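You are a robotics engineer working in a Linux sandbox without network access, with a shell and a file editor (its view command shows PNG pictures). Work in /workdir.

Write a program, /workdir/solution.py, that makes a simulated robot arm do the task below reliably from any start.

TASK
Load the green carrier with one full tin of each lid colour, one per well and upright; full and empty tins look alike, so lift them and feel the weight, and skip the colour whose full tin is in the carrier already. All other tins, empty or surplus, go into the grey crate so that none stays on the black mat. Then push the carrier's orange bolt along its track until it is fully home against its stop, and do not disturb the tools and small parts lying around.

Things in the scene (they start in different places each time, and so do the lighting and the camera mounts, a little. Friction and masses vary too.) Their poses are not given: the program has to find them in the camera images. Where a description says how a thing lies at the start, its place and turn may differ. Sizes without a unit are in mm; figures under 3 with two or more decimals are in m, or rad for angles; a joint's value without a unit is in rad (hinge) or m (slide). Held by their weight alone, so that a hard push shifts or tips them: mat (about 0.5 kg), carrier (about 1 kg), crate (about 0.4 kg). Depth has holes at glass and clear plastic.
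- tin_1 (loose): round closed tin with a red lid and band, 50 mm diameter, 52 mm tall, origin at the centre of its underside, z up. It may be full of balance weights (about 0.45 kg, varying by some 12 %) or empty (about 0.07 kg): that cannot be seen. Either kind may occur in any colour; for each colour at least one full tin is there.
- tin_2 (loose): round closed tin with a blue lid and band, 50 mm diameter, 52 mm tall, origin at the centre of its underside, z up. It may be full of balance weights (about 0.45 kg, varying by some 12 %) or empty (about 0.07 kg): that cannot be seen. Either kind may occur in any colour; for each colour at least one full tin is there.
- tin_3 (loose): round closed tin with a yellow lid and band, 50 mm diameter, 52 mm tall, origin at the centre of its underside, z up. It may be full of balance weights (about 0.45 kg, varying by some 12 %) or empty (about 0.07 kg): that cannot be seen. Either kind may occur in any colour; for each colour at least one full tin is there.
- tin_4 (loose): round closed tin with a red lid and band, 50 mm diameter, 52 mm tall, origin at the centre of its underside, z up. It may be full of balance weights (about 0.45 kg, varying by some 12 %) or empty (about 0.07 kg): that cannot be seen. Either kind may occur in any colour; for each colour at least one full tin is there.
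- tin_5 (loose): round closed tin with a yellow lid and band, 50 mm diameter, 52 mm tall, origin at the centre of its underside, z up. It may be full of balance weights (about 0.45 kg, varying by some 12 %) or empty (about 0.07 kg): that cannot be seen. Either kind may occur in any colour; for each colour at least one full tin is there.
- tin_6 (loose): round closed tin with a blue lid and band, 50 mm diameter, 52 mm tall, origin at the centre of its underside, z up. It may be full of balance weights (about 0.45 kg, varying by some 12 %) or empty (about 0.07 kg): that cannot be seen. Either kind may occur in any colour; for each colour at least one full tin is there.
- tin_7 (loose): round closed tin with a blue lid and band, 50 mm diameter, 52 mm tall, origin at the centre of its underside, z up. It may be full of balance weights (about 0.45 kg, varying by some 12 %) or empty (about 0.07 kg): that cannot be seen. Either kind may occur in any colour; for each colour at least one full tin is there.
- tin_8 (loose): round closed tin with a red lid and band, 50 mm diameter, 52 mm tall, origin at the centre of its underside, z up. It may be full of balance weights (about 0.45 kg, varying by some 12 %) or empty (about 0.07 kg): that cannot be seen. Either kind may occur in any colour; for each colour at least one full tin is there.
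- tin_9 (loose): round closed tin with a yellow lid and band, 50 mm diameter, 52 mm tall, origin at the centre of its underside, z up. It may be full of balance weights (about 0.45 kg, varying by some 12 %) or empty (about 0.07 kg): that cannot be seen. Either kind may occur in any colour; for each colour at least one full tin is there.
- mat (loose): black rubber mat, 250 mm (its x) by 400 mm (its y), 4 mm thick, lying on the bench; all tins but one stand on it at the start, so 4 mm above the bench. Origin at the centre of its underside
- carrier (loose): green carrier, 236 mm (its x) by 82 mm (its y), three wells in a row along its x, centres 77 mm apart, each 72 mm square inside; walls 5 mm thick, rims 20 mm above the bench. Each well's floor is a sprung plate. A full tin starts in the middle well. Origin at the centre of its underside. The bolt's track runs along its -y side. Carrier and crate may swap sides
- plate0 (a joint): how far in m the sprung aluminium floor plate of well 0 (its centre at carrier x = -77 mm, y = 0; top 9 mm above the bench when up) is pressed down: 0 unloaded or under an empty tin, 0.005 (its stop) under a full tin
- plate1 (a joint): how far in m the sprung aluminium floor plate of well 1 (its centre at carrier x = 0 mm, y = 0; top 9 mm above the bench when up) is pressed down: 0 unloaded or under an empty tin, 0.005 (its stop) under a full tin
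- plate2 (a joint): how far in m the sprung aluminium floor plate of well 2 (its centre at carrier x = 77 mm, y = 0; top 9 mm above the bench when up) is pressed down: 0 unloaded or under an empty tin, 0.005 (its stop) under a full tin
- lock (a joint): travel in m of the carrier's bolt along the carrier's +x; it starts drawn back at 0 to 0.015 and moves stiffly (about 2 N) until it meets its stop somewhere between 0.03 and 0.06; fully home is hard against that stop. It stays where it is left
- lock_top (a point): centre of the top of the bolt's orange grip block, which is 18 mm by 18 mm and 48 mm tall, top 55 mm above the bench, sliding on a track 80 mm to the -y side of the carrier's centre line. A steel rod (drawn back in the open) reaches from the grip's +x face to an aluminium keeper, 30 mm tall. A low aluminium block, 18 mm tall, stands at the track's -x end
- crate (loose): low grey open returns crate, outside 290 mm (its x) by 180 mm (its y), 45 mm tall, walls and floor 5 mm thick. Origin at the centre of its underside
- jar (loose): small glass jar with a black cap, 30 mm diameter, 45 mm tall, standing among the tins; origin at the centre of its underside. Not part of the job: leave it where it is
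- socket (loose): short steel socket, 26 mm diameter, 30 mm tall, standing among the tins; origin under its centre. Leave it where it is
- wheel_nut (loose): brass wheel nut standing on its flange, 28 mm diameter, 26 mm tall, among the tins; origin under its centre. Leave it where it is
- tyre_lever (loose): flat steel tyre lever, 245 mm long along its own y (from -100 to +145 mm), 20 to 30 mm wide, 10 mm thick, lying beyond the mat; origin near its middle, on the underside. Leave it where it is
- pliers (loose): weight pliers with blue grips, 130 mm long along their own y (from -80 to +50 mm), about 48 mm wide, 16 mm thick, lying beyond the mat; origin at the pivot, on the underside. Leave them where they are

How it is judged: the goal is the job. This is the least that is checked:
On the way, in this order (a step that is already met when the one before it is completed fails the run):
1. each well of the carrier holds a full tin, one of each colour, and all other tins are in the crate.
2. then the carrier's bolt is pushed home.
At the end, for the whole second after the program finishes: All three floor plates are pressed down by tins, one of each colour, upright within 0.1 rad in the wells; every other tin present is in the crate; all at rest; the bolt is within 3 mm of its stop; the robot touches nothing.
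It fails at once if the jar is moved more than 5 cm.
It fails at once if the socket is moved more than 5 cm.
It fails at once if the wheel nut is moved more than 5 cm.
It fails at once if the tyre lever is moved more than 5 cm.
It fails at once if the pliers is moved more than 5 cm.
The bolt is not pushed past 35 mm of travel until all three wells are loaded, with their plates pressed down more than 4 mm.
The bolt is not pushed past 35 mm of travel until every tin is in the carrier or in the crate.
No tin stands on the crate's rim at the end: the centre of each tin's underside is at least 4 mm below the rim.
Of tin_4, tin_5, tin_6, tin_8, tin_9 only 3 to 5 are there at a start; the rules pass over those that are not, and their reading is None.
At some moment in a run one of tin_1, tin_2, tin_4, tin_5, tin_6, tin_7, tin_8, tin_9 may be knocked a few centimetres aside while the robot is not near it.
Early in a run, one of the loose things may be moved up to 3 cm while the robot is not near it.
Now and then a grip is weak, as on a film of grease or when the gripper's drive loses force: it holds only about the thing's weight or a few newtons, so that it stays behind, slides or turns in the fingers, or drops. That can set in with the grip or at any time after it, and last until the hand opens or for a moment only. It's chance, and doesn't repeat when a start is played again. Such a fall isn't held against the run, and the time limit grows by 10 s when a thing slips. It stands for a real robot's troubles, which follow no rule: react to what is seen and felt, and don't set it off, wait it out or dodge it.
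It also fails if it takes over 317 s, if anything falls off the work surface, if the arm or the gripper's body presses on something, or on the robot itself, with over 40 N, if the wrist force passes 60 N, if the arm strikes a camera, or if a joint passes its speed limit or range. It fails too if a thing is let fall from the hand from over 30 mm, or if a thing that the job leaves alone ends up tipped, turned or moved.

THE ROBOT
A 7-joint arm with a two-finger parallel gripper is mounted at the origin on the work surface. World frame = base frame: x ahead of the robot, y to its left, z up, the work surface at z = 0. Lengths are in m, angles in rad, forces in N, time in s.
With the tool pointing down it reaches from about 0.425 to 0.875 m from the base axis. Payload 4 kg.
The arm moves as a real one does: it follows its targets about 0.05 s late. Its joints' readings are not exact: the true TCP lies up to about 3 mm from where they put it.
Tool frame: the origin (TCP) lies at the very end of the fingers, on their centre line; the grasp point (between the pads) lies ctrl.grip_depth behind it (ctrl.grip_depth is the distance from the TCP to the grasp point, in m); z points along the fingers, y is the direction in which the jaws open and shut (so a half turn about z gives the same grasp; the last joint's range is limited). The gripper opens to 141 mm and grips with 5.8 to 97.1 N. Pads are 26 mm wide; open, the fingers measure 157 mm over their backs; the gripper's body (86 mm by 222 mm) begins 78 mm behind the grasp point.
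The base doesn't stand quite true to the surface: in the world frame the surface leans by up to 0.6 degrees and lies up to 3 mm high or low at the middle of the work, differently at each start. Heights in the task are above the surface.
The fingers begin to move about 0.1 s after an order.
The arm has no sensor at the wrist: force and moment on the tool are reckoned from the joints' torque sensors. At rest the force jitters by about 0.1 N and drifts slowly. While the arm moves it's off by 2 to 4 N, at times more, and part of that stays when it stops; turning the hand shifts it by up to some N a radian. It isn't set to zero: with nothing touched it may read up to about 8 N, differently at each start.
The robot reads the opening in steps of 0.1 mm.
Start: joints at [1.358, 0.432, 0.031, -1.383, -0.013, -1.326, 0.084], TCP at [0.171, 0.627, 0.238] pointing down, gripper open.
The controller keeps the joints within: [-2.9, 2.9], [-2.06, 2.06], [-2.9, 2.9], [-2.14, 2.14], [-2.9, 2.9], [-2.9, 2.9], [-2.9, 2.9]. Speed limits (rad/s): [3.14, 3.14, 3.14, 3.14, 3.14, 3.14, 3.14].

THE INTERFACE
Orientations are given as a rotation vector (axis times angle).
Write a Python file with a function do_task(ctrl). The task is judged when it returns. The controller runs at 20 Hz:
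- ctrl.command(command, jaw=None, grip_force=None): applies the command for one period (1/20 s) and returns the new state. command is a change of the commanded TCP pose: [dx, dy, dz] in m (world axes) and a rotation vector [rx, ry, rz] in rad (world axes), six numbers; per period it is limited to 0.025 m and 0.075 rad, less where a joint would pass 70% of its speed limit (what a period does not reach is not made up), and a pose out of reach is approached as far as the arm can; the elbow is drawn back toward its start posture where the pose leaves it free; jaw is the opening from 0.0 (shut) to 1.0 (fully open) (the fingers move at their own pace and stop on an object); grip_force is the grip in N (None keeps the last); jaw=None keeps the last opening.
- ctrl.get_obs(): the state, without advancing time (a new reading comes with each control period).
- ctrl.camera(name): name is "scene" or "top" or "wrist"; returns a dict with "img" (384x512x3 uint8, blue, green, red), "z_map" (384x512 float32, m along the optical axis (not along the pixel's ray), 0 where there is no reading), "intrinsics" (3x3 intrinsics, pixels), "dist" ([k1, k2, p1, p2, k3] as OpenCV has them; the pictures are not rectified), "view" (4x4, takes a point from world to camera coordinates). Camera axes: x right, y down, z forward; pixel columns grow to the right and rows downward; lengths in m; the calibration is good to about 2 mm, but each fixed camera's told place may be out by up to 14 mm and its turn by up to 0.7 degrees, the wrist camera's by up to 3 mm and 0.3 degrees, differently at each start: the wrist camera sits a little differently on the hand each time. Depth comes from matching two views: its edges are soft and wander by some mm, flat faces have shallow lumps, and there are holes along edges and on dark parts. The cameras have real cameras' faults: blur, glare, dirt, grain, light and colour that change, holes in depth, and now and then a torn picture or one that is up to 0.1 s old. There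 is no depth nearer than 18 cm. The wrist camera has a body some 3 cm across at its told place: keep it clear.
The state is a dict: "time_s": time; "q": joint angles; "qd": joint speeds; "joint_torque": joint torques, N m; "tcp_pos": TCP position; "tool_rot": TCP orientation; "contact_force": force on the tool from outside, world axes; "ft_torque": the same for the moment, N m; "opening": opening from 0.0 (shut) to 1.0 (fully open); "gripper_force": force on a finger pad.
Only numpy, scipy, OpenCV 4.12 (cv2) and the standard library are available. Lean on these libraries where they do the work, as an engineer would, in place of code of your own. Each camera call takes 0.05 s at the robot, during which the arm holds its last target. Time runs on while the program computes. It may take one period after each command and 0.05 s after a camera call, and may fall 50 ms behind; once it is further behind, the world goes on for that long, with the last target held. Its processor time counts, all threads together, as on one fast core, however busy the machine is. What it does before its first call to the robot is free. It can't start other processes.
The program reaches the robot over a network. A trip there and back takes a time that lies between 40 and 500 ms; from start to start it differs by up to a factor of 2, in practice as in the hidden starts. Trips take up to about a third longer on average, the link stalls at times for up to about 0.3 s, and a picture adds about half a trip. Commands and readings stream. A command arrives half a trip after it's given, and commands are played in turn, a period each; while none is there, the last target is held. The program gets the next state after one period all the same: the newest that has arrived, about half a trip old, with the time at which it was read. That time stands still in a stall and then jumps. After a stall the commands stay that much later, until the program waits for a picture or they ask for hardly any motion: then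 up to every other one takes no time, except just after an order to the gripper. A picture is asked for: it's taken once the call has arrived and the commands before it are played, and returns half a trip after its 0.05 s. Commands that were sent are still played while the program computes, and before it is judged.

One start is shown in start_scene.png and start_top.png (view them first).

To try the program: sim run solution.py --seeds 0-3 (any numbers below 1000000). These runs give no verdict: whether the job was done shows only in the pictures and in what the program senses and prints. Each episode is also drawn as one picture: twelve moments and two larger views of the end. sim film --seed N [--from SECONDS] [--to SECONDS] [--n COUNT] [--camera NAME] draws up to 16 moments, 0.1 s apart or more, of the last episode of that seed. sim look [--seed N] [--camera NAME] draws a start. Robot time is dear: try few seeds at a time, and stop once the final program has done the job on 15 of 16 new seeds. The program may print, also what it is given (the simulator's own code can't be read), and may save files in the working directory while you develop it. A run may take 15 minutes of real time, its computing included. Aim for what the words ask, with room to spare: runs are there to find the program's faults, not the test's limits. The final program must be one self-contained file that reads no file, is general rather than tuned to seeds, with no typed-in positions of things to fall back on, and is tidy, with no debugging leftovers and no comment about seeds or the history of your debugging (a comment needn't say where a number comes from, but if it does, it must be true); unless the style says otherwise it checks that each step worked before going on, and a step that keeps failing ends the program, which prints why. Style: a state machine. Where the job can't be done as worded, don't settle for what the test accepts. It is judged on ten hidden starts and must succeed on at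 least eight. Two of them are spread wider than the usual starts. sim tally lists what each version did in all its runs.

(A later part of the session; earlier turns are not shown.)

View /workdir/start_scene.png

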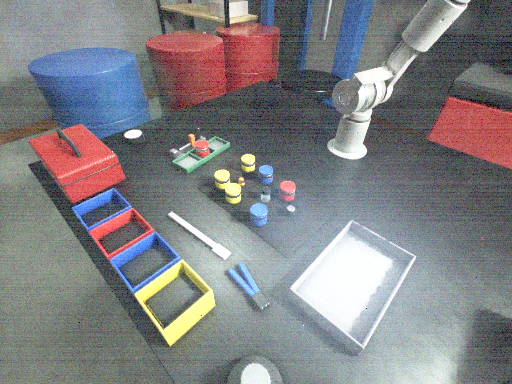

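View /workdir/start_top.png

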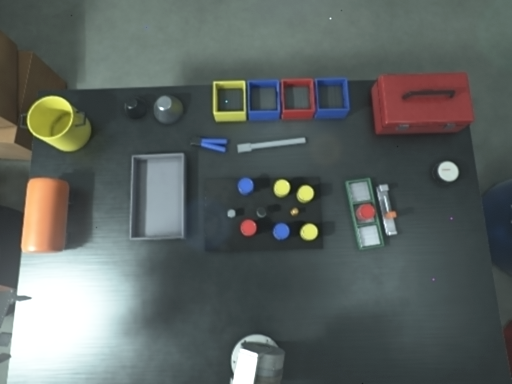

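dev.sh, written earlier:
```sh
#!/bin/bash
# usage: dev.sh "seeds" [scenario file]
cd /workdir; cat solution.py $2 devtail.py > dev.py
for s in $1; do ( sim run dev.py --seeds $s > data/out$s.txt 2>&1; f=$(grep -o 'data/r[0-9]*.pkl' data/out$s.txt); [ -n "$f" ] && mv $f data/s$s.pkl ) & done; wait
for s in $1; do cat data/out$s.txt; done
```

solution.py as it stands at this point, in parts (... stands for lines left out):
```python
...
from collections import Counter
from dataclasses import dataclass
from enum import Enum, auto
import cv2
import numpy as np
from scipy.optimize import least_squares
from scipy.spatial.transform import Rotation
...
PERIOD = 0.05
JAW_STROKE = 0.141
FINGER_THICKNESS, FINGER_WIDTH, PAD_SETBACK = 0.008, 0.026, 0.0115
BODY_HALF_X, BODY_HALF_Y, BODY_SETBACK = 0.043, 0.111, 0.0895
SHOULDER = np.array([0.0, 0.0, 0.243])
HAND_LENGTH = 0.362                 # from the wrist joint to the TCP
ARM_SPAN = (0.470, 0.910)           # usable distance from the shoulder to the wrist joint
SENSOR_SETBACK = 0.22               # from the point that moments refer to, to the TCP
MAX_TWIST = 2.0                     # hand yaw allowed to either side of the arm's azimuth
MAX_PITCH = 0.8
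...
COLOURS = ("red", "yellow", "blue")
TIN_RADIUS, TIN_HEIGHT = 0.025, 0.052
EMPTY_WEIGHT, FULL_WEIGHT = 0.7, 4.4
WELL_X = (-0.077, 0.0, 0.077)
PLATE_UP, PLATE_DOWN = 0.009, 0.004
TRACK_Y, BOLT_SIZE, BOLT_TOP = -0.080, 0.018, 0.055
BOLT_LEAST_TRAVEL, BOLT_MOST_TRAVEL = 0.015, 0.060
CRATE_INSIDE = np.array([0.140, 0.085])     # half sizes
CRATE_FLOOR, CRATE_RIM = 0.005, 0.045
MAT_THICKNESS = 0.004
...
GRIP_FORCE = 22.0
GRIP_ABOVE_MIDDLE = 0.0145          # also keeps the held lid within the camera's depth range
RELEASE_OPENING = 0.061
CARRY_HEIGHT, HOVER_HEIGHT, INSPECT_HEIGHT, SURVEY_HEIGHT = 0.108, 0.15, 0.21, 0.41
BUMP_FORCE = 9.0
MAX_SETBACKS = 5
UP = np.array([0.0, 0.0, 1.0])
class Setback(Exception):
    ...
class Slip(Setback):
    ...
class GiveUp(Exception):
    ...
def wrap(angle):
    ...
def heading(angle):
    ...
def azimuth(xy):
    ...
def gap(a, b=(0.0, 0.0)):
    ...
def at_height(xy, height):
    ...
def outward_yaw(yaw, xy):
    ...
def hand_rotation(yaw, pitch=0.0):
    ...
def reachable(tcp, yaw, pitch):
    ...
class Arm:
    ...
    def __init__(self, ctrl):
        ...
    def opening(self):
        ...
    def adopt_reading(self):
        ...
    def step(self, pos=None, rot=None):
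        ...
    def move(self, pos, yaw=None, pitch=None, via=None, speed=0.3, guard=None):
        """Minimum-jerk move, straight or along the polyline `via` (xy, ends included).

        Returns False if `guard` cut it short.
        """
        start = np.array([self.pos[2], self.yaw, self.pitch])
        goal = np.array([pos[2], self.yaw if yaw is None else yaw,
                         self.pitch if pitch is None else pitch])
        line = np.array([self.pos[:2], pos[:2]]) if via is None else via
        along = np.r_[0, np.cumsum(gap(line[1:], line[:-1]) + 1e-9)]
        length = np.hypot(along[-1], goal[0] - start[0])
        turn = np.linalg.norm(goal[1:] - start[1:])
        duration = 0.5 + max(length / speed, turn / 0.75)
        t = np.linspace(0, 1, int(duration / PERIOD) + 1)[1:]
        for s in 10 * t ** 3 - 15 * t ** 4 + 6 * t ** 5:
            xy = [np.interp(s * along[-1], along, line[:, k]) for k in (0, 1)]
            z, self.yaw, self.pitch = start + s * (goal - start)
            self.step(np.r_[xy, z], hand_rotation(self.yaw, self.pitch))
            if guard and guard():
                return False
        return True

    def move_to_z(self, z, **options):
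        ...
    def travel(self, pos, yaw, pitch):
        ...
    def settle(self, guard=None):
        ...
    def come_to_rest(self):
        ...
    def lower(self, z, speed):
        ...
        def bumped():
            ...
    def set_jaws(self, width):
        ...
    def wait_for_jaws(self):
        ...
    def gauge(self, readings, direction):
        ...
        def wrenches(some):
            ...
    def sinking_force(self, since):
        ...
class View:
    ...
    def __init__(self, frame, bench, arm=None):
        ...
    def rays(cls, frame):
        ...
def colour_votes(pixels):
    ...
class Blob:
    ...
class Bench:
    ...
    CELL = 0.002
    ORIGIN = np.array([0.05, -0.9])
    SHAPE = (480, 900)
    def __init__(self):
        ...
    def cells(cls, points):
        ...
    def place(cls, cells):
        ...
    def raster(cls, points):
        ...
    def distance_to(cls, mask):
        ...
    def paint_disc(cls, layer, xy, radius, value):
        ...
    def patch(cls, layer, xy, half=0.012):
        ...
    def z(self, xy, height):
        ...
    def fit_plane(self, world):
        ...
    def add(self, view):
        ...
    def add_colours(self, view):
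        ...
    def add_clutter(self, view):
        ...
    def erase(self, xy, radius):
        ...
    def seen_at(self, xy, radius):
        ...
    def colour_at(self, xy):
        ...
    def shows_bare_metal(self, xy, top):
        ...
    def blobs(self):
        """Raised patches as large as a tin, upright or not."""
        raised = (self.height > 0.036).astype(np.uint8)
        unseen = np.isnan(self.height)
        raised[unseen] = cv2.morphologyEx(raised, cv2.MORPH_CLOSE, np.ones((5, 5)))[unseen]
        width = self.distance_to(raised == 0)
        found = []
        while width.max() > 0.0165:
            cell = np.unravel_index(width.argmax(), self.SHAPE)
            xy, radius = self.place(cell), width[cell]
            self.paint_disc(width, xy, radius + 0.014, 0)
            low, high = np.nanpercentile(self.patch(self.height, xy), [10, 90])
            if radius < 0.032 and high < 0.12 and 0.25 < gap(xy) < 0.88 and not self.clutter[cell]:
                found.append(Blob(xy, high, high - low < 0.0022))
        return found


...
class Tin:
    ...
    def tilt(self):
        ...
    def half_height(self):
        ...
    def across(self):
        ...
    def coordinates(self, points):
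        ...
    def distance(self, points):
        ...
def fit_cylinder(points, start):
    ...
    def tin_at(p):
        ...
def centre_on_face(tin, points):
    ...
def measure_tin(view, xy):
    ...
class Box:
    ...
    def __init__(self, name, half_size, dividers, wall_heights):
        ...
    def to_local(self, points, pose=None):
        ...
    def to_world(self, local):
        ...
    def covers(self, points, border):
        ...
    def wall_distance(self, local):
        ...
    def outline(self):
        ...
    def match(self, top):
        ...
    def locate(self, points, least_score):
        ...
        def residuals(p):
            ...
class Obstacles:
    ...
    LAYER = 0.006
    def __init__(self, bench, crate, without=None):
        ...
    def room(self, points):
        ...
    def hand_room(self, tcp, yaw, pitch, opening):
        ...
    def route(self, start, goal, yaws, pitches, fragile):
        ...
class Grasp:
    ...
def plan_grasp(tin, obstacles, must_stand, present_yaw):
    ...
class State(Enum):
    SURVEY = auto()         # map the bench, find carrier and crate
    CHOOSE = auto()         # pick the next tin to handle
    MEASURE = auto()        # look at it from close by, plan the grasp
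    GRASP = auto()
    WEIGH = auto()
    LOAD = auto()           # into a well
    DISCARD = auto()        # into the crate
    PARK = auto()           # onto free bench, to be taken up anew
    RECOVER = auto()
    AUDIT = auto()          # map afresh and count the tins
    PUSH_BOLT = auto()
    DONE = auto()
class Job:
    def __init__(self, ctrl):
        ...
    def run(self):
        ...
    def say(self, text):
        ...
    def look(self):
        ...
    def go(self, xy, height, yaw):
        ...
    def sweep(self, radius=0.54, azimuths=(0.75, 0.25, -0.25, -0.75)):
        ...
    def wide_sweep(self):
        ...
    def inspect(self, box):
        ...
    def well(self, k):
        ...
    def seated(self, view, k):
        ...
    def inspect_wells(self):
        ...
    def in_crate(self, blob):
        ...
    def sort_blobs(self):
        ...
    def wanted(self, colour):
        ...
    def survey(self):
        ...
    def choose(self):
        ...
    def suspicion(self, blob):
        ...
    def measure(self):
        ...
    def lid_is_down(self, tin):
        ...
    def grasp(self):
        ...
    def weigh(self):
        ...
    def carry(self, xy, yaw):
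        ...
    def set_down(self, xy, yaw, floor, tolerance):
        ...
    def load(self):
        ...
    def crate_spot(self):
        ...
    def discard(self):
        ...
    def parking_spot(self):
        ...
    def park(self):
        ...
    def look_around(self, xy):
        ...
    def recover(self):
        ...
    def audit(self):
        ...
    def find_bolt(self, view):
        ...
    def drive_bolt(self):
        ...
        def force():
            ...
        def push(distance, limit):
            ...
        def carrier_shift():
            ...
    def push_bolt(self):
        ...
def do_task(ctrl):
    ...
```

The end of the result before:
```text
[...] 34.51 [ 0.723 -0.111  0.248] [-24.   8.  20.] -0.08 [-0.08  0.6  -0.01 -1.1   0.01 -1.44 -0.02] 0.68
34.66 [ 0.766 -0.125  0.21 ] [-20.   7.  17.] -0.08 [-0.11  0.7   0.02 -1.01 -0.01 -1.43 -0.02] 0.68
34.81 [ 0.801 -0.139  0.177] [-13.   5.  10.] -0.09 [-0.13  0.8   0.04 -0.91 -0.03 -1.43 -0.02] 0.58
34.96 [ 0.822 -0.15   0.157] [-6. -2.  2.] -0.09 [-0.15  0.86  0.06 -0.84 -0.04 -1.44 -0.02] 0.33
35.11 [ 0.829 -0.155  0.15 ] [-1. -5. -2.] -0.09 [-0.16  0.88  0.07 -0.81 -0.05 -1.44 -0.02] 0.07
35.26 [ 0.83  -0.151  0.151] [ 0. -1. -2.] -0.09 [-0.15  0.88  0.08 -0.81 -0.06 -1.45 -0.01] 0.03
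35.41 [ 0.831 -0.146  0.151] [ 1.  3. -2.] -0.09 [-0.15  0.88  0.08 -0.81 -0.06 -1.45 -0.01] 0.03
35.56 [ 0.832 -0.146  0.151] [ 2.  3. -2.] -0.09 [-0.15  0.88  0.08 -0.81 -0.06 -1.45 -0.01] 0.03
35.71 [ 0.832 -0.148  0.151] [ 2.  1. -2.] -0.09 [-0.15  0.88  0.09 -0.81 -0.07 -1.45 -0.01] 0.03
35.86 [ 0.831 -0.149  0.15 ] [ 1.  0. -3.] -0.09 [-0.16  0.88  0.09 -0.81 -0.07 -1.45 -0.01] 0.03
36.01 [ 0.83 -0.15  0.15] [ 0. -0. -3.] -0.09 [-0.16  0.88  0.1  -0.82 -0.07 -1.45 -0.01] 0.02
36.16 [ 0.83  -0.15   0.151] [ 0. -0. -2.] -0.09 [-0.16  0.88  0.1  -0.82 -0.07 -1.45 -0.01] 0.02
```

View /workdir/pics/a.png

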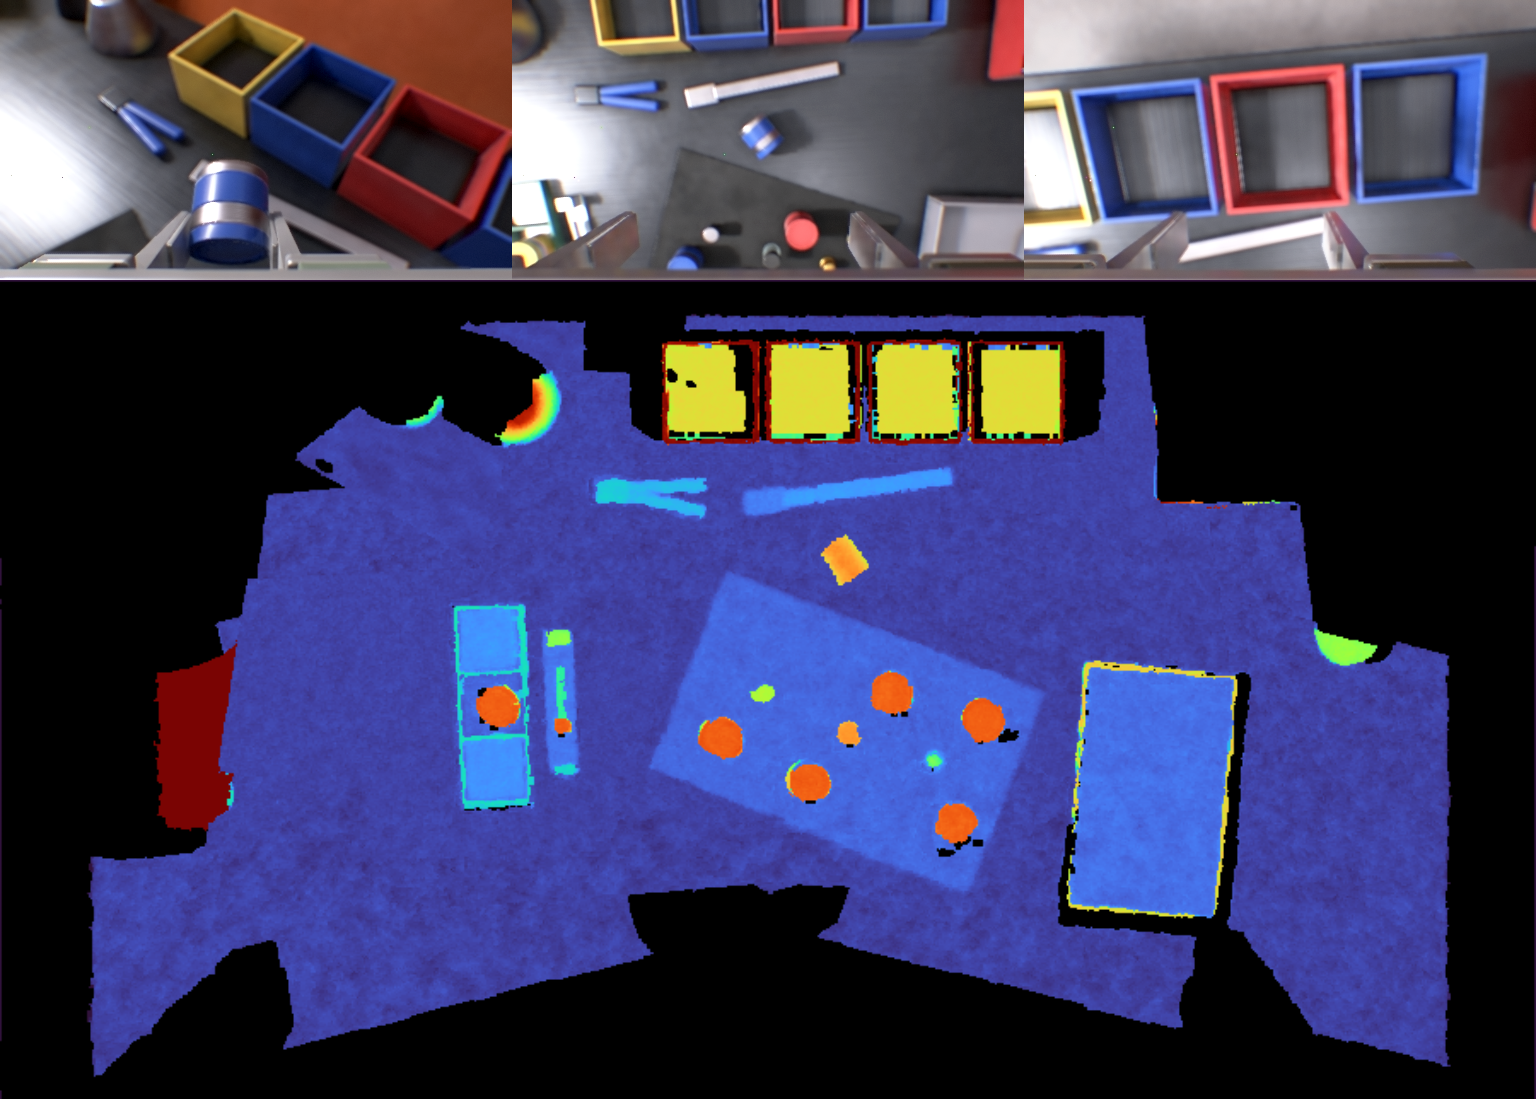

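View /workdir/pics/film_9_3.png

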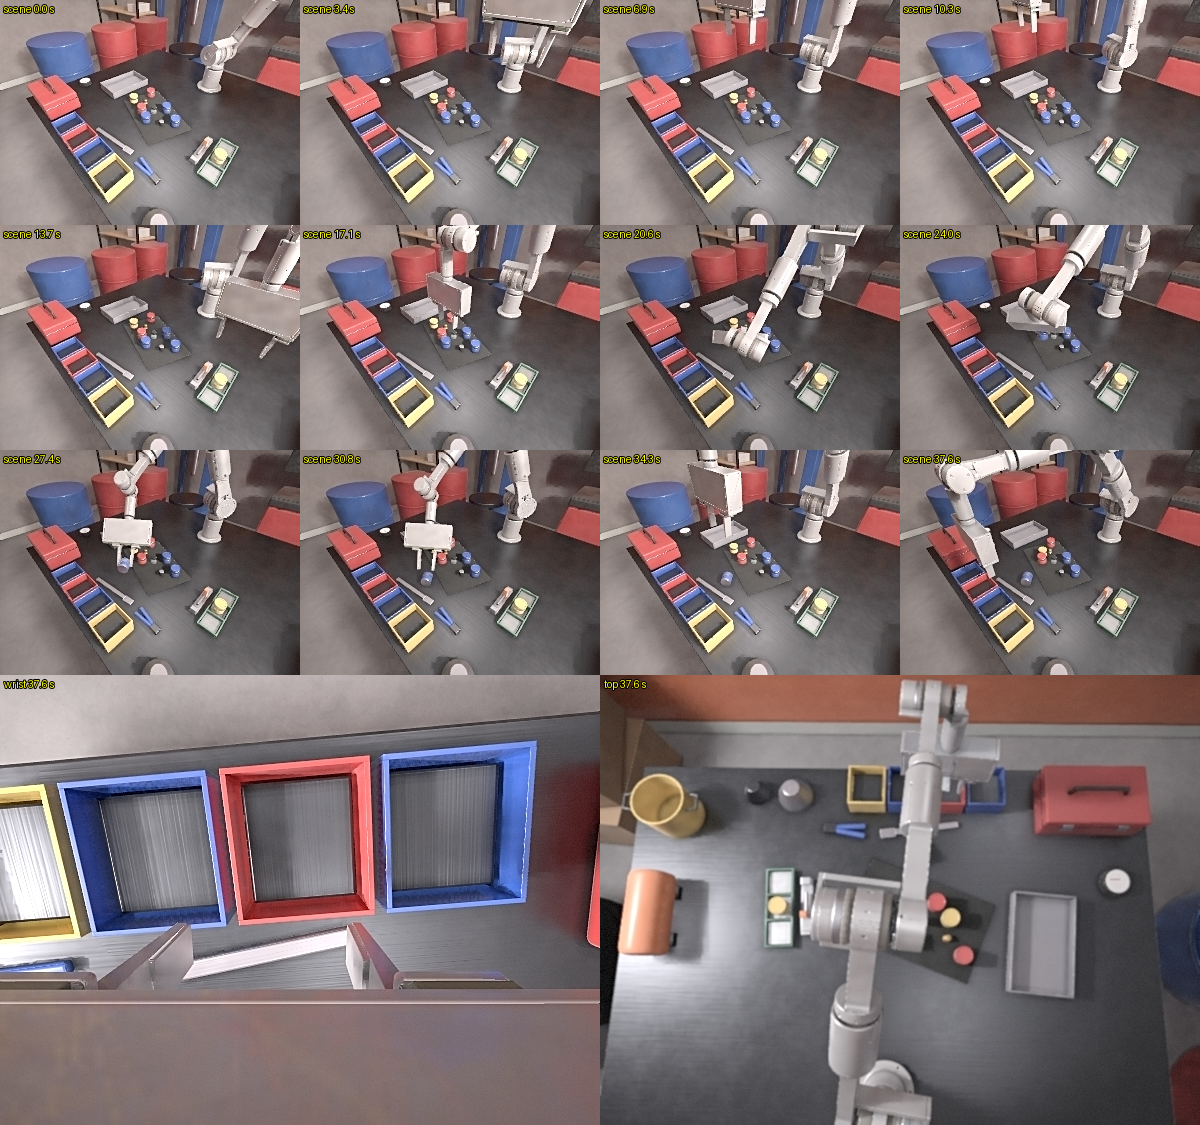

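```bash
cd /workdir; python3 - <<'E'
s=open('solution.py').read()
old=s[s.index("        width = self.distance_to(raised == 0)"):s.index("        return found\n")]
new='''        width = self.distance_to(raised == 0)
        width[(self.distance_to(width > 0.033) < 0.055) | (self.clutter > 0)] = 0
        found = []
        while width.max() > 0.016:
            xy = self.place(np.unravel_index(width.argmax(), self.SHAPE))
            self.paint_disc(width, xy, 0.038, 0)
            low, middle, high = np.nanpercentile(self.patch(self.height, xy), [10, 50, 90])
            if 0.045 < middle < 0.12 and 0.2 < gap(xy) < 0.87:
                found.append(Blob(xy, high, high - low < 0.0022))
'''
s=s.replace(old,new)
s=s.replace('''        turn = np.linalg.norm(goal[1:] - start[1:])
        duration = 0.5 + max(length / speed, turn / 0.75)
''','''        _, yawing, pitching = np.abs(goal - start)
        duration = 0.5 + max(length / speed, yawing / 0.75) + pitching / 0.7
''')
open('solution.py','w').write(s)
E
wc solution.py; ./dev.sh 3 scen_lay.py
```

```text
 1300  6824 61183 solution.py
seed 3: ran (120.55 s, 2.88 s of it while the program computed)
  peaks (forces smoothed over 0.04 s; joint_speed as a share of its limit): {'wrist_N': 5.58, 'joint_speed': 0.57}
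  printed:
       9.1 s    carrier [0.51130911 0.32178329] 0.049 0.74 [0.59 0.  ] crate [ 0.40963445 -0.44903137] -0.084 0.74
      14.3 s    well 1: yellow underside 3.6 tilt 0.003 at [-1.5 -5. ]
      14.3 s  yellow is loaded already; to sort: yellow, blue, blue, red, blue, red
      17.0 s    tin blue [563.2 -74.2  28.7] tilt 0.003 axis [-0. -0.  1.] grasp yaw 0.65 pitch 0.80 set -0.77 False open 0.074 room 28.8
      28.0 s    held [12.3  0.9 -3.8] [-0.712  0.014 -0.702] share 1.00 n 2201 expected [10.4  0.  -1.4] [-0.719 -0.001 -0.695]
      30.7 s    set down short 0.0 pitch -0.77
      31.9 s  blue tin is put down lying
      37.0 s    tin red [ 526.3 -144.5   28.5] tilt 0.007 axis [-0.01  0.    1.  ] grasp yaw 0.78 pitch 0.80 set -0.77 False open 0.066 room 14.0
      48.4 s    held [12.4  0.6 -4.3] [-0.711  0.003 -0.703] share 1.00 n 2199 expected [10.4  0.1 -1.4] [-0.718 -0.007 -0.696]
      51.1 s    set down short 0.0 pitch -0.77
      52.3 s  red tin is put down lying
      57.1 s    profile 0.94 0.99 0.93 0.14 0.00 0.21 0.95 0.99 0.99 0.99 0.99 0.71 0.06 0.00
      57.1 s    tin red [ 605.  -235.8   24.4] tilt 1.573 axis [-0.51 -0.86 -0.  ] grasp yaw 1.04 pitch 0.80 set -0.77 True open 0.074 room 37.2
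      68.5 s    held [  0.4  -0.1 -13.4] [-0.651 -0.004  0.759] share 1.00 n 311 expected [ -0.   -0.  -11.5] [-0.695 -0.     0.719]
      72.9 s    set down short 0.0 pitch 0.45
      74.0 s  red tin is put down upright
      77.3 s  --- scenario set
      78.8 s    profile 0.00 0.01 0.19 0.64 0.74 0.76 0.76 0.54 0.04 0.00 0.02 0.46 0.71 0.51
      78.8 s    tin blue [682.9 -88.4  24.5] tilt 1.570 axis [-0.79 -0.61  0.  ] grasp yaw 0.66 pitch -0.70 set 0.87 True open 0.074 room 26.4
      90.0 s    held [  1.6   0.4 -11.8] [-0.756 -0.009 -0.654] share 1.00 n 1267 expected [  0.   -0.  -11.5] [-0.764  0.    -0.645]
      92.6 s    set down short 0.0 pitch 0.86
      93.7 s  blue tin is put down upright
     100.7 s    profile 0.92 0.98 0.89 0.23 0.11 0.37 0.96 0.99 0.99 0.99 0.98 0.76 0.12 0.03
     100.7 s    tin red [ 607.3 -231.    24.6] tilt 1.574 axis [-0.52 -0.85 -0.  ] grasp yaw 1.02 pitch -0.80 set 0.77 True open 0.074 room 17.2
     111.2 s    held [ -0.7   0.7 -12.1] [-0.684  0.02  -0.729] share 1.00 n 1510 expected [ -0.    0.  -11.5] [-0.699  0.    -0.715]
     113.9 s    set down short 0.0 pitch 0.75
     115.1 s  red tin is put down upright
     118.9 s  done
    SAVED data/r866080626.pkl
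seed 3 drawn, picture: /workdir/pics/film_10_3.png
1 run
```

```bash
cd /workdir; cat > scen_flip.py <<'E'


def _scenario(job):
    """stand one tin on its head on purpose, then handle it as usual"""
    job.survey(); job.slips=1
    real=job.lid_is_down
    job.lid_is_down=lambda t: not real(t)
    c=[b for b in job.sort_blobs()[0] if b.level and job.wanted(job.bench.colour_at(b.xy))]
    xy=max(c,key=lambda b:b.xy[0]).xy
    for _ in range(2):
        job.target=min(job.sort_blobs()[0],key=lambda b:gap(b.xy,xy))
        job.measure(); job.grasp(); xy=job.parking_spot()[0]; job.park()
    job.lid_is_down=real
    job.say('--- scenario set')
    job.survey=lambda: State.CHOOSE
    def choose():
        odd=[b for b in job.sort_blobs()[0] if not b.level or job.bench.shows_bare_metal(b.xy,b.top)]
        if not odd: return State.DONE
        job.target=odd[0]; return State.MEASURE
    job.choose=choose
    job.run()
E
./dev.sh 5 scen_flip.py; ./dev.sh "1 2 4 11" | grep -v -e ' held ' -e 'set down short 0.0' -e ' well [012]:' -e '  at \['
```

```text
seed 5: ran (94.69 s, 2.07 s of it while the program computed)
  peaks (forces smoothed over 0.04 s; joint_speed as a share of its limit): {'wrist_N': 7.92, 'joint_speed': 0.5}
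  printed:
      10.7 s    carrier [ 0.43446394 -0.36402393] -0.058 0.60 [0.55 0.  ] crate [0.5099095  0.38570312] -0.131 0.74
      12.7 s    well 1: yellow underside 3.6 tilt 0.009 at [5.  4.5]
      12.7 s  yellow is loaded already; to sort: red, red, yellow, blue, blue, yellow, blue
      15.3 s    tin red [644.4  83.8  28.6] tilt 3.130 axis [ 0.   -0.01 -1.  ] grasp yaw -0.00 pitch 0.80 set -0.77 False open 0.074 room 48.0
      25.9 s    held [10.   1.8  0.5] [ 0.719 -0.015  0.695] share 1.00 n 2887 expected [10.4  0.2 -1.4] [0.719 0.012 0.695]
      28.5 s    set down short 0.0 pitch -0.77
      29.6 s  red tin is put down lying
      34.4 s    profile 0.00 0.02 0.51 0.96 0.97 0.96 0.94 0.80 0.17 0.00 0.08 0.69 0.88 0.84
      34.4 s    tin red [685.5 182.3  24.6] tilt 1.572 axis [ 0.51 -0.86 -0.  ] grasp yaw -1.03 pitch 0.80 set -0.77 True open 0.074 room 8.4
      45.1 s    held [-1.9  2.7 -9.8] [ 0.694  0.006 -0.72 ] share 1.00 n 1163 expected [  0.   -0.  -11.5] [ 0.698  0.    -0.716]
      47.6 s    set down short 0.0 pitch -0.77
      48.8 s  red tin is put down upright
      52.1 s  --- scenario set
      53.4 s    tin red [686.9 179.3  25.9] tilt 3.134 axis [-0.01 -0.   -1.  ] grasp yaw -0.01 pitch -0.80 set 0.76 False open 0.074 room 54.0
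      65.1 s    held [-10.4  -0.2  -1.7] [-0.718 -0.007  0.695] share 1.00 n 2821 expected [-10.5   0.   -1.5] [-0.722  0.003  0.692]
      67.4 s    set down short 7.3 pitch 0.76
      68.5 s  red tin is put down lying
      74.2 s    profile 0.96 0.96 0.78 0.08 0.00 0.26 0.95 0.99 0.99 0.98 0.99 0.63 0.02 0.00
      74.2 s    tin red [606.4  90.2  28.5] tilt 1.575 axis [ 0.03  1.   -0.  ] grasp yaw 1.55 pitch 0.80 set -0.77 True open 0.074 room 12.0
      85.8 s    held [ 2.7  1.3 -8. ] [ 0.537  0.006 -0.843] share 1.00 n 481 expected [  0.   -0.  -11.5] [ 0.7   -0.    -0.715]
      88.7 s    set down short 0.0 pitch -0.57
      89.8 s  red tin is put down upright
      93.2 s  done
    SAVED data/r976184145.pkl
seed 5 drawn, picture: /workdir/pics/film_11_5.png
1 run
seed 1: ran (164.9 s, 1.4 s of it while the program computed)
  peaks (forces smoothed over 0.04 s; joint_speed as a share of its limit): {'wrist_N': 6.51, 'joint_speed': 0.32}
  printed:
      10.8 s    carrier [ 0.53164128 -0.36353479] 0.125 0.68 [0.51 0.  ] crate [0.53606449 0.42631771] -0.026 0.77
      13.4 s  yellow is loaded already; to sort: blue, red, red, red, blue, yellow, yellow, blue
      16.5 s    tin red [617.3 121.1  28.7] tilt 0.003 axis [-0.  0.  1.] grasp yaw 0.06 pitch 0.00 set 0.00 True open 0.074 room 28.0
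      22.8 s  red tin weighs 4.7 N: full
      26.1 s    carrier shift [ 0.4  0.2 -1. ] score 0.42
      31.3 s  red is loaded in well 0
      33.9 s    tin blue [472.5 107.   28.7] tilt 0.007 axis [-0.    0.01  1.  ] grasp yaw 0.09 pitch 0.00 set 0.00 True open 0.074 room 22.8
      40.2 s  blue tin weighs 4.5 N: full
      43.5 s    carrier shift [ 1.1 -0.1  4.4] score 0.15
      48.4 s  blue is loaded in well 2
      50.8 s    tin yellow [611.5  23.8  28.6] tilt 0.009 axis [-0.01 -0.    1.  ] grasp yaw 0.04 pitch 0.00 set 0.00 True open 0.074 room 29.6
      59.0 s    crate shift [ 0.4  4.1 -1.6] score 0.48
      64.2 s  yellow tin is in the crate
      66.3 s    tin yellow [495.   17.   28.5] tilt 0.004 axis [-0.  0.  1.] grasp yaw 0.03 pitch 0.00 set 0.00 True open 0.074 room 34.0
      73.6 s    crate shift [-0.7  1.4  1.1] score 0.48
      77.8 s  yellow tin is in the crate
      81.0 s    tin blue [608.7 -74.4  28.6] tilt 0.004 axis [-0. -0.  1.] grasp yaw 0.01 pitch 0.00 set 0.00 True open 0.074 room 24.4
      89.3 s    crate shift [ 1.9  1.7 -1.6] score 0.36
      94.3 s  blue tin is in the crate
      97.0 s    tin red [482.9 -86.2  28.6] tilt 0.005 axis [-0.  0.  1.] grasp yaw -0.05 pitch 0.00 set 0.00 True open 0.074 room 37.6
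     104.3 s    crate shift [ 0.5 -1.2  1.6] score 0.26
     108.9 s  red tin is in the crate
     111.7 s    tin red [ 642.7 -166.    28.6] tilt 0.006 axis [-0.    0.01  1.  ] grasp yaw -0.12 pitch 0.00 set 0.00 True open 0.074 room 64.8
     119.3 s    crate shift [-1.  -0.4  3.3] score 0.46
     123.5 s  red tin is in the crate
     126.4 s    tin blue [ 507.9 -189.9   28.7] tilt 0.003 axis [0. 0. 1.] grasp yaw -0.10 pitch 0.00 set 0.00 True open 0.074 room 30.4
     133.9 s    crate shift [21.5 -0.3  2.9] score 0.32
     139.0 s  blue tin is in the crate
     147.7 s  wells: ['red', 'yellow', 'blue']; 6 tins in the crate, 0 loose
     152.6 s    at 0.0 force -0.01 shift 1.1 score 0.37
     154.9 s    drag 2.13
     155.2 s    at 17.6 force 2.08 shift 0.5 score 0.40
     156.5 s    at 25.6 force 2.39 shift -0.9 score 0.47
     157.8 s    at 33.6 force 2.72 shift -0.1 score 0.44
     158.4 s    at 35.6 force 3.08 shift 0.3 score 0.43
     159.0 s    at 38.4 force 3.03 shift -0.0 score 0.40
     160.0 s    at 44.4 force 3.97 shift -0.4 score 0.36
     160.6 s    at 47.2 force 5.11 shift 3.1 score 0.37
     163.3 s    bolt from [-20.60754968 -78.99430169] carrier shift [ 2.1 -0.3 18.3]
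     163.3 s  the bolt is home after 32 mm
     163.3 s  done
    SAVED data/r181176018.pkl
seed 1 drawn, picture: /workdir/pics/film_15_1.png
1 run
seed 2: ran (160.44 s, 1.23 s of it while the program computed)
  peaks (forces smoothed over 0.04 s; joint_speed as a share of its limit): {'wrist_N': 7.04, 'joint_speed': 0.29}
  printed:
      10.7 s    carrier [0.48145592 0.45287672] -0.119 0.66 [0.57 0.  ] crate [ 0.57246713 -0.42811237] -0.127 0.74
      16.4 s  yellow is loaded already; to sort: red, blue, yellow, blue, blue, yellow, red
      19.8 s    tin blue [ 487.  -186.8   28.7] tilt 0.003 axis [-0.  0.  1.] grasp yaw -0.24 pitch 0.00 set 0.00 True open 0.074 room 30.0
      26.1 s  blue tin weighs 0.5 N: empty
      28.9 s    crate shift [1.8 0.4 1.9] score 0.27
      33.2 s  blue tin is in the crate
      35.1 s    tin blue [ 632.7 -165.2   28.5] tilt 0.009 axis [-0.01  0.    1.  ] grasp yaw -0.39 pitch 0.00 set 0.00 True open 0.074 room 27.6
      41.6 s  blue tin weighs 5.0 N: full
      45.1 s    carrier shift [-0.5  0.7  0. ] score 0.40
      50.0 s  blue is loaded in well 0
      53.1 s    tin yellow [501.6 -88.   28.8] tilt 0.003 axis [-0.  0.  1.] grasp yaw 0.22 pitch 0.00 set 0.00 True open 0.074 room 29.6
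      61.0 s    crate shift [-0.1  0.   4.9] score 0.48
      65.5 s  yellow tin is in the crate
      67.5 s    tin blue [608.8 -75.6  28.8] tilt 0.008 axis [-0.    0.01  1.  ] grasp yaw -0.12 pitch 0.00 set 0.00 True open 0.074 room 18.0
      74.6 s    crate shift [ 1.4  1.9 -1.9] score 0.26
      80.0 s  blue tin is in the crate
      82.3 s    tin yellow [628.1  10.5  28.8] tilt 0.004 axis [-0. -0.  1.] grasp yaw 0.02 pitch 0.00 set 0.00 True open 0.074 room 53.5
      89.9 s    crate shift [ 1.2  1.8 -0.2] score 0.27
      97.0 s  yellow tin is in the crate
      99.8 s    tin red [457.3 111.2  28.7] tilt 0.003 axis [-0.  0.  1.] grasp yaw 0.11 pitch 0.00 set 0.00 True open 0.074 room 46.0
     106.6 s  red tin weighs 0.4 N: empty
     109.9 s    crate shift [ 3.5  1.  -0.8] score 0.34
     114.8 s  red tin is in the crate
     117.6 s    tin red [585.1 127.7  28.7] tilt 0.003 axis [-0.  0.  1.] grasp yaw 0.08 pitch 0.00 set 0.00 True open 0.074 room 32.0
     123.9 s  red tin weighs 4.3 N: full
     126.2 s    carrier shift [-0.2  0.9 -2.9] score 0.17
     131.1 s  red is loaded in well 2
     139.7 s  wells: ['blue', 'yellow', 'red']; 5 tins in the crate, 0 loose
     148.3 s    at 0.0 force -0.04 shift -0.7 score 0.45
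     150.6 s    drag 2.36
     150.8 s    at 17.2 force 2.21 shift 0.5 score 0.45
     152.1 s    at 25.2 force 1.94 shift -0.8 score 0.46
     153.4 s    at 33.2 force 1.96 shift 0.3 score 0.49
     154.8 s    at 41.2 force 1.75 shift 0.5 score 0.45
     155.8 s    at 48.0 force 4.60 shift 0.2 score 0.41
     156.4 s    at 50.8 force 4.07 shift 3.7 score 0.41
     158.9 s    bolt from [-24.52369645 -79.91907591] carrier shift [ 2.6 -0.4 20.5]
     158.9 s  the bolt is home after 36 mm
     158.9 s  done
    SAVED data/r167704983.pkl
seed 2 drawn, picture: /workdir/pics/film_14_2.png
1 run
seed 4: ran (137.32 s, 1.31 s of it while the program computed)
  peaks (forces smoothed over 0.04 s; joint_speed as a share of its limit): {'wrist_N': 5.83, 'joint_speed': 0.33}
  printed:
      10.8 s    carrier [0.49510079 0.33779208] -0.115 0.73 [0.57 0.  ] crate [ 0.56721667 -0.36126423] -0.092 0.80
      16.1 s  blue is loaded already; to sort: red, blue, red, yellow, yellow, yellow
      18.7 s    tin yellow [ 569.9 -149.8   28.4] tilt 0.002 axis [ 0. -0.  1.] grasp yaw -0.13 pitch 0.00 set 0.00 True open 0.074 room 30.0
      25.1 s  yellow tin weighs 4.3 N: full
      28.2 s    carrier shift [-0.2  1.1  1.2] score 0.44
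      33.3 s  yellow is loaded in well 0
      35.9 s    tin yellow [ 458.3 -159.1   28.5] tilt 0.008 axis [-0.   -0.01  1.  ] grasp yaw 0.06 pitch 0.00 set 0.00 True open 0.074 room 28.0
      43.7 s    crate shift [ 0.5 -1.7  6.3] score 0.26
      48.2 s  yellow tin is in the crate
      50.8 s    tin blue [579.6 -50.   28.7] tilt 0.004 axis [-0. -0.  1.] grasp yaw -0.09 pitch 0.00 set 0.00 True open 0.074 room 42.0
      57.6 s    crate shift [-0.2 -0.4  1.3] score 0.44
      62.4 s  blue tin is in the crate
      64.9 s    tin yellow [430.1  39.3  28.7] tilt 0.004 axis [-0.  0.  1.] grasp yaw 0.09 pitch 0.10 set 0.10 True open 0.074 room 36.0
      73.9 s    crate shift [ 1.9  0.6 -3.3] score 0.30
      78.6 s  yellow tin is in the crate
      81.5 s    tin red [592.7  78.   28.7] tilt 0.002 axis [0. 0. 1.] grasp yaw -0.00 pitch 0.00 set 0.00 True open 0.074 room 52.0
      87.9 s  red tin weighs 4.4 N: full
      89.8 s    carrier shift [ 0.4 -0.1 -2.7] score 0.16
      94.8 s  red is loaded in well 2
      96.6 s    tin red [437.9 145.1  28.7] tilt 0.004 axis [-0.  0.  1.] grasp yaw 0.19 pitch 0.00 set 0.00 True open 0.074 room 48.0
     104.6 s    crate shift [0.  0.3 1.7] score 0.32
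     109.7 s  red tin is in the crate
     118.8 s  wells: ['yellow', 'blue', 'red']; 4 tins in the crate, 0 loose
     124.0 s    at 0.0 force -0.04 shift 0.0 score 0.41
     125.9 s    drag 1.85
     126.1 s    at 14.0 force 1.76 shift 0.5 score 0.40
     127.4 s    at 22.0 force 1.38 shift -0.3 score 0.42
     128.8 s    at 30.0 force 2.31 shift -0.1 score 0.48
     129.3 s    at 31.6 force 2.83 shift 0.1 score 0.45
     130.0 s    at 34.4 force 2.31 shift -0.1 score 0.42
     131.4 s    at 42.4 force 1.51 shift -0.2 score 0.37
     132.5 s    at 48.4 force 3.55 shift 5.5 score 0.36
     133.2 s    at 51.2 force 3.95 shift 2.9 score 0.34
     135.7 s    bolt from [-23.49299142 -79.29211324] carrier shift [ 4.8 -0.5 45. ]
     135.7 s  the bolt is home after 34 mm
     135.7 s  done
    SAVED data/r139033985.pkl
seed 4 drawn, picture: /workdir/pics/film_12_4.png
1 run
seed 11: ran (175.01 s, 1.45 s of it while the program computed)
  peaks (forces smoothed over 0.04 s; joint_speed as a share of its limit): {'wrist_N': 6.32, 'joint_speed': 0.4}
  printed:
       9.2 s    carrier [0.46933808 0.40670758] -0.134 0.62 [0.6 0. ] crate [ 0.46145716 -0.45041119] -0.103 0.80
      14.7 s  yellow is loaded already; to sort: red, yellow, red, yellow, blue, blue, blue, red
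      17.5 s    tin red [ 549.2 -160.7   28.5] tilt 0.009 axis [-0.01  0.01  1.  ] grasp yaw 0.37 pitch 0.00 set 0.00 True open 0.074 room 18.8
      24.5 s  red tin weighs 4.3 N: full
      27.8 s    carrier shift [-0.6  1.4 -0.5] score 0.41
      32.3 s  red is loaded in well 0
      34.7 s    tin blue [516.  -79.   28.7] tilt 0.009 axis [-0.01 -0.    1.  ] grasp yaw 0.24 pitch 0.00 set 0.00 True open 0.074 room 30.4
      41.4 s  blue tin weighs 0.5 N: empty
      44.1 s    crate shift [ 2.1 -1.1  3.1] score 0.29
      48.5 s  blue tin is in the crate
      51.2 s    tin yellow [ 655.3 -119.3   28.6] tilt 0.008 axis [-0.    0.01  1.  ] grasp yaw -0.05 pitch 0.00 set 0.00 True open 0.074 room 32.4
      58.1 s    crate shift [-0.4  0.1  2.3] score 0.46
      63.4 s  yellow tin is in the crate
      66.3 s    tin blue [632.7 -17.7  28.7] tilt 0.014 axis [-0.    0.01  1.  ] grasp yaw -0.03 pitch 0.00 set 0.00 True open 0.074 room 44.4
      72.6 s  blue tin weighs 4.8 N: full
      75.7 s    carrier shift [0.6 0.9 0. ] score 0.17
      81.2 s  blue is loaded in well 2
      83.5 s    tin red [494.8  31.3  28.7] tilt 0.009 axis [-0.01  0.01  1.  ] grasp yaw 0.19 pitch 0.00 set 0.00 True open 0.074 room 18.4
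      90.9 s    crate shift [3.8 0.2 3.8] score 0.35
      97.2 s  red tin is in the crate
     100.5 s    tin yellow [446.7 111.4  28.6] tilt 0.007 axis [-0.    0.01  1.  ] grasp yaw 0.11 pitch 0.00 set 0.00 True open 0.074 room 51.5
     108.5 s    crate shift [ 3.6 -0.   4.9] score 0.35
     113.9 s  yellow tin is in the crate
     117.3 s    tin blue [685.7 106.7  24.6] tilt 0.007 axis [-0.01  0.    1.  ] grasp yaw 0.02 pitch 0.00 set 0.00 True open 0.074 room 80.4
     125.2 s    crate shift [3.5 0.  3.1] score 0.34
     129.9 s  blue tin is in the crate
     133.3 s    tin red [565.6 159.8  28.6] tilt 0.006 axis [-0.  0.  1.] grasp yaw 0.14 pitch 0.00 set 0.00 True open 0.074 room 28.0
     141.2 s    crate shift [ 4.1  1.6 -0.8] score 0.37
     146.1 s  red tin is in the crate
     156.5 s  wells: ['red', 'yellow', 'blue']; 6 tins in the crate, 0 loose
     161.4 s    at 0.0 force 0.01 shift 0.2 score 0.47
     163.7 s    drag 2.12
     163.9 s    at 18.0 force 2.20 shift 0.3 score 0.47
     165.2 s    at 26.0 force 2.33 shift -0.0 score 0.46
     166.5 s    at 34.0 force 2.36 shift -0.3 score 0.51
     167.9 s    at 42.0 force 2.03 shift 0.1 score 0.48
     169.2 s    at 50.0 force 1.64 shift -0.3 score 0.44
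     169.7 s    at 52.8 force 3.57 shift 0.8 score 0.43
     170.4 s    at 55.6 force 3.20 shift 3.3 score 0.42
     173.4 s    bolt from [-29.47960079 -79.0499966 ] carrier shift [ 2.5  0.2 22.7]
     173.4 s  the bolt is home after 42 mm
     173.4 s  done
    SAVED data/r180099576.pkl
seed 11 drawn, picture: /workdir/pics/film_13_11.png
1 run
```

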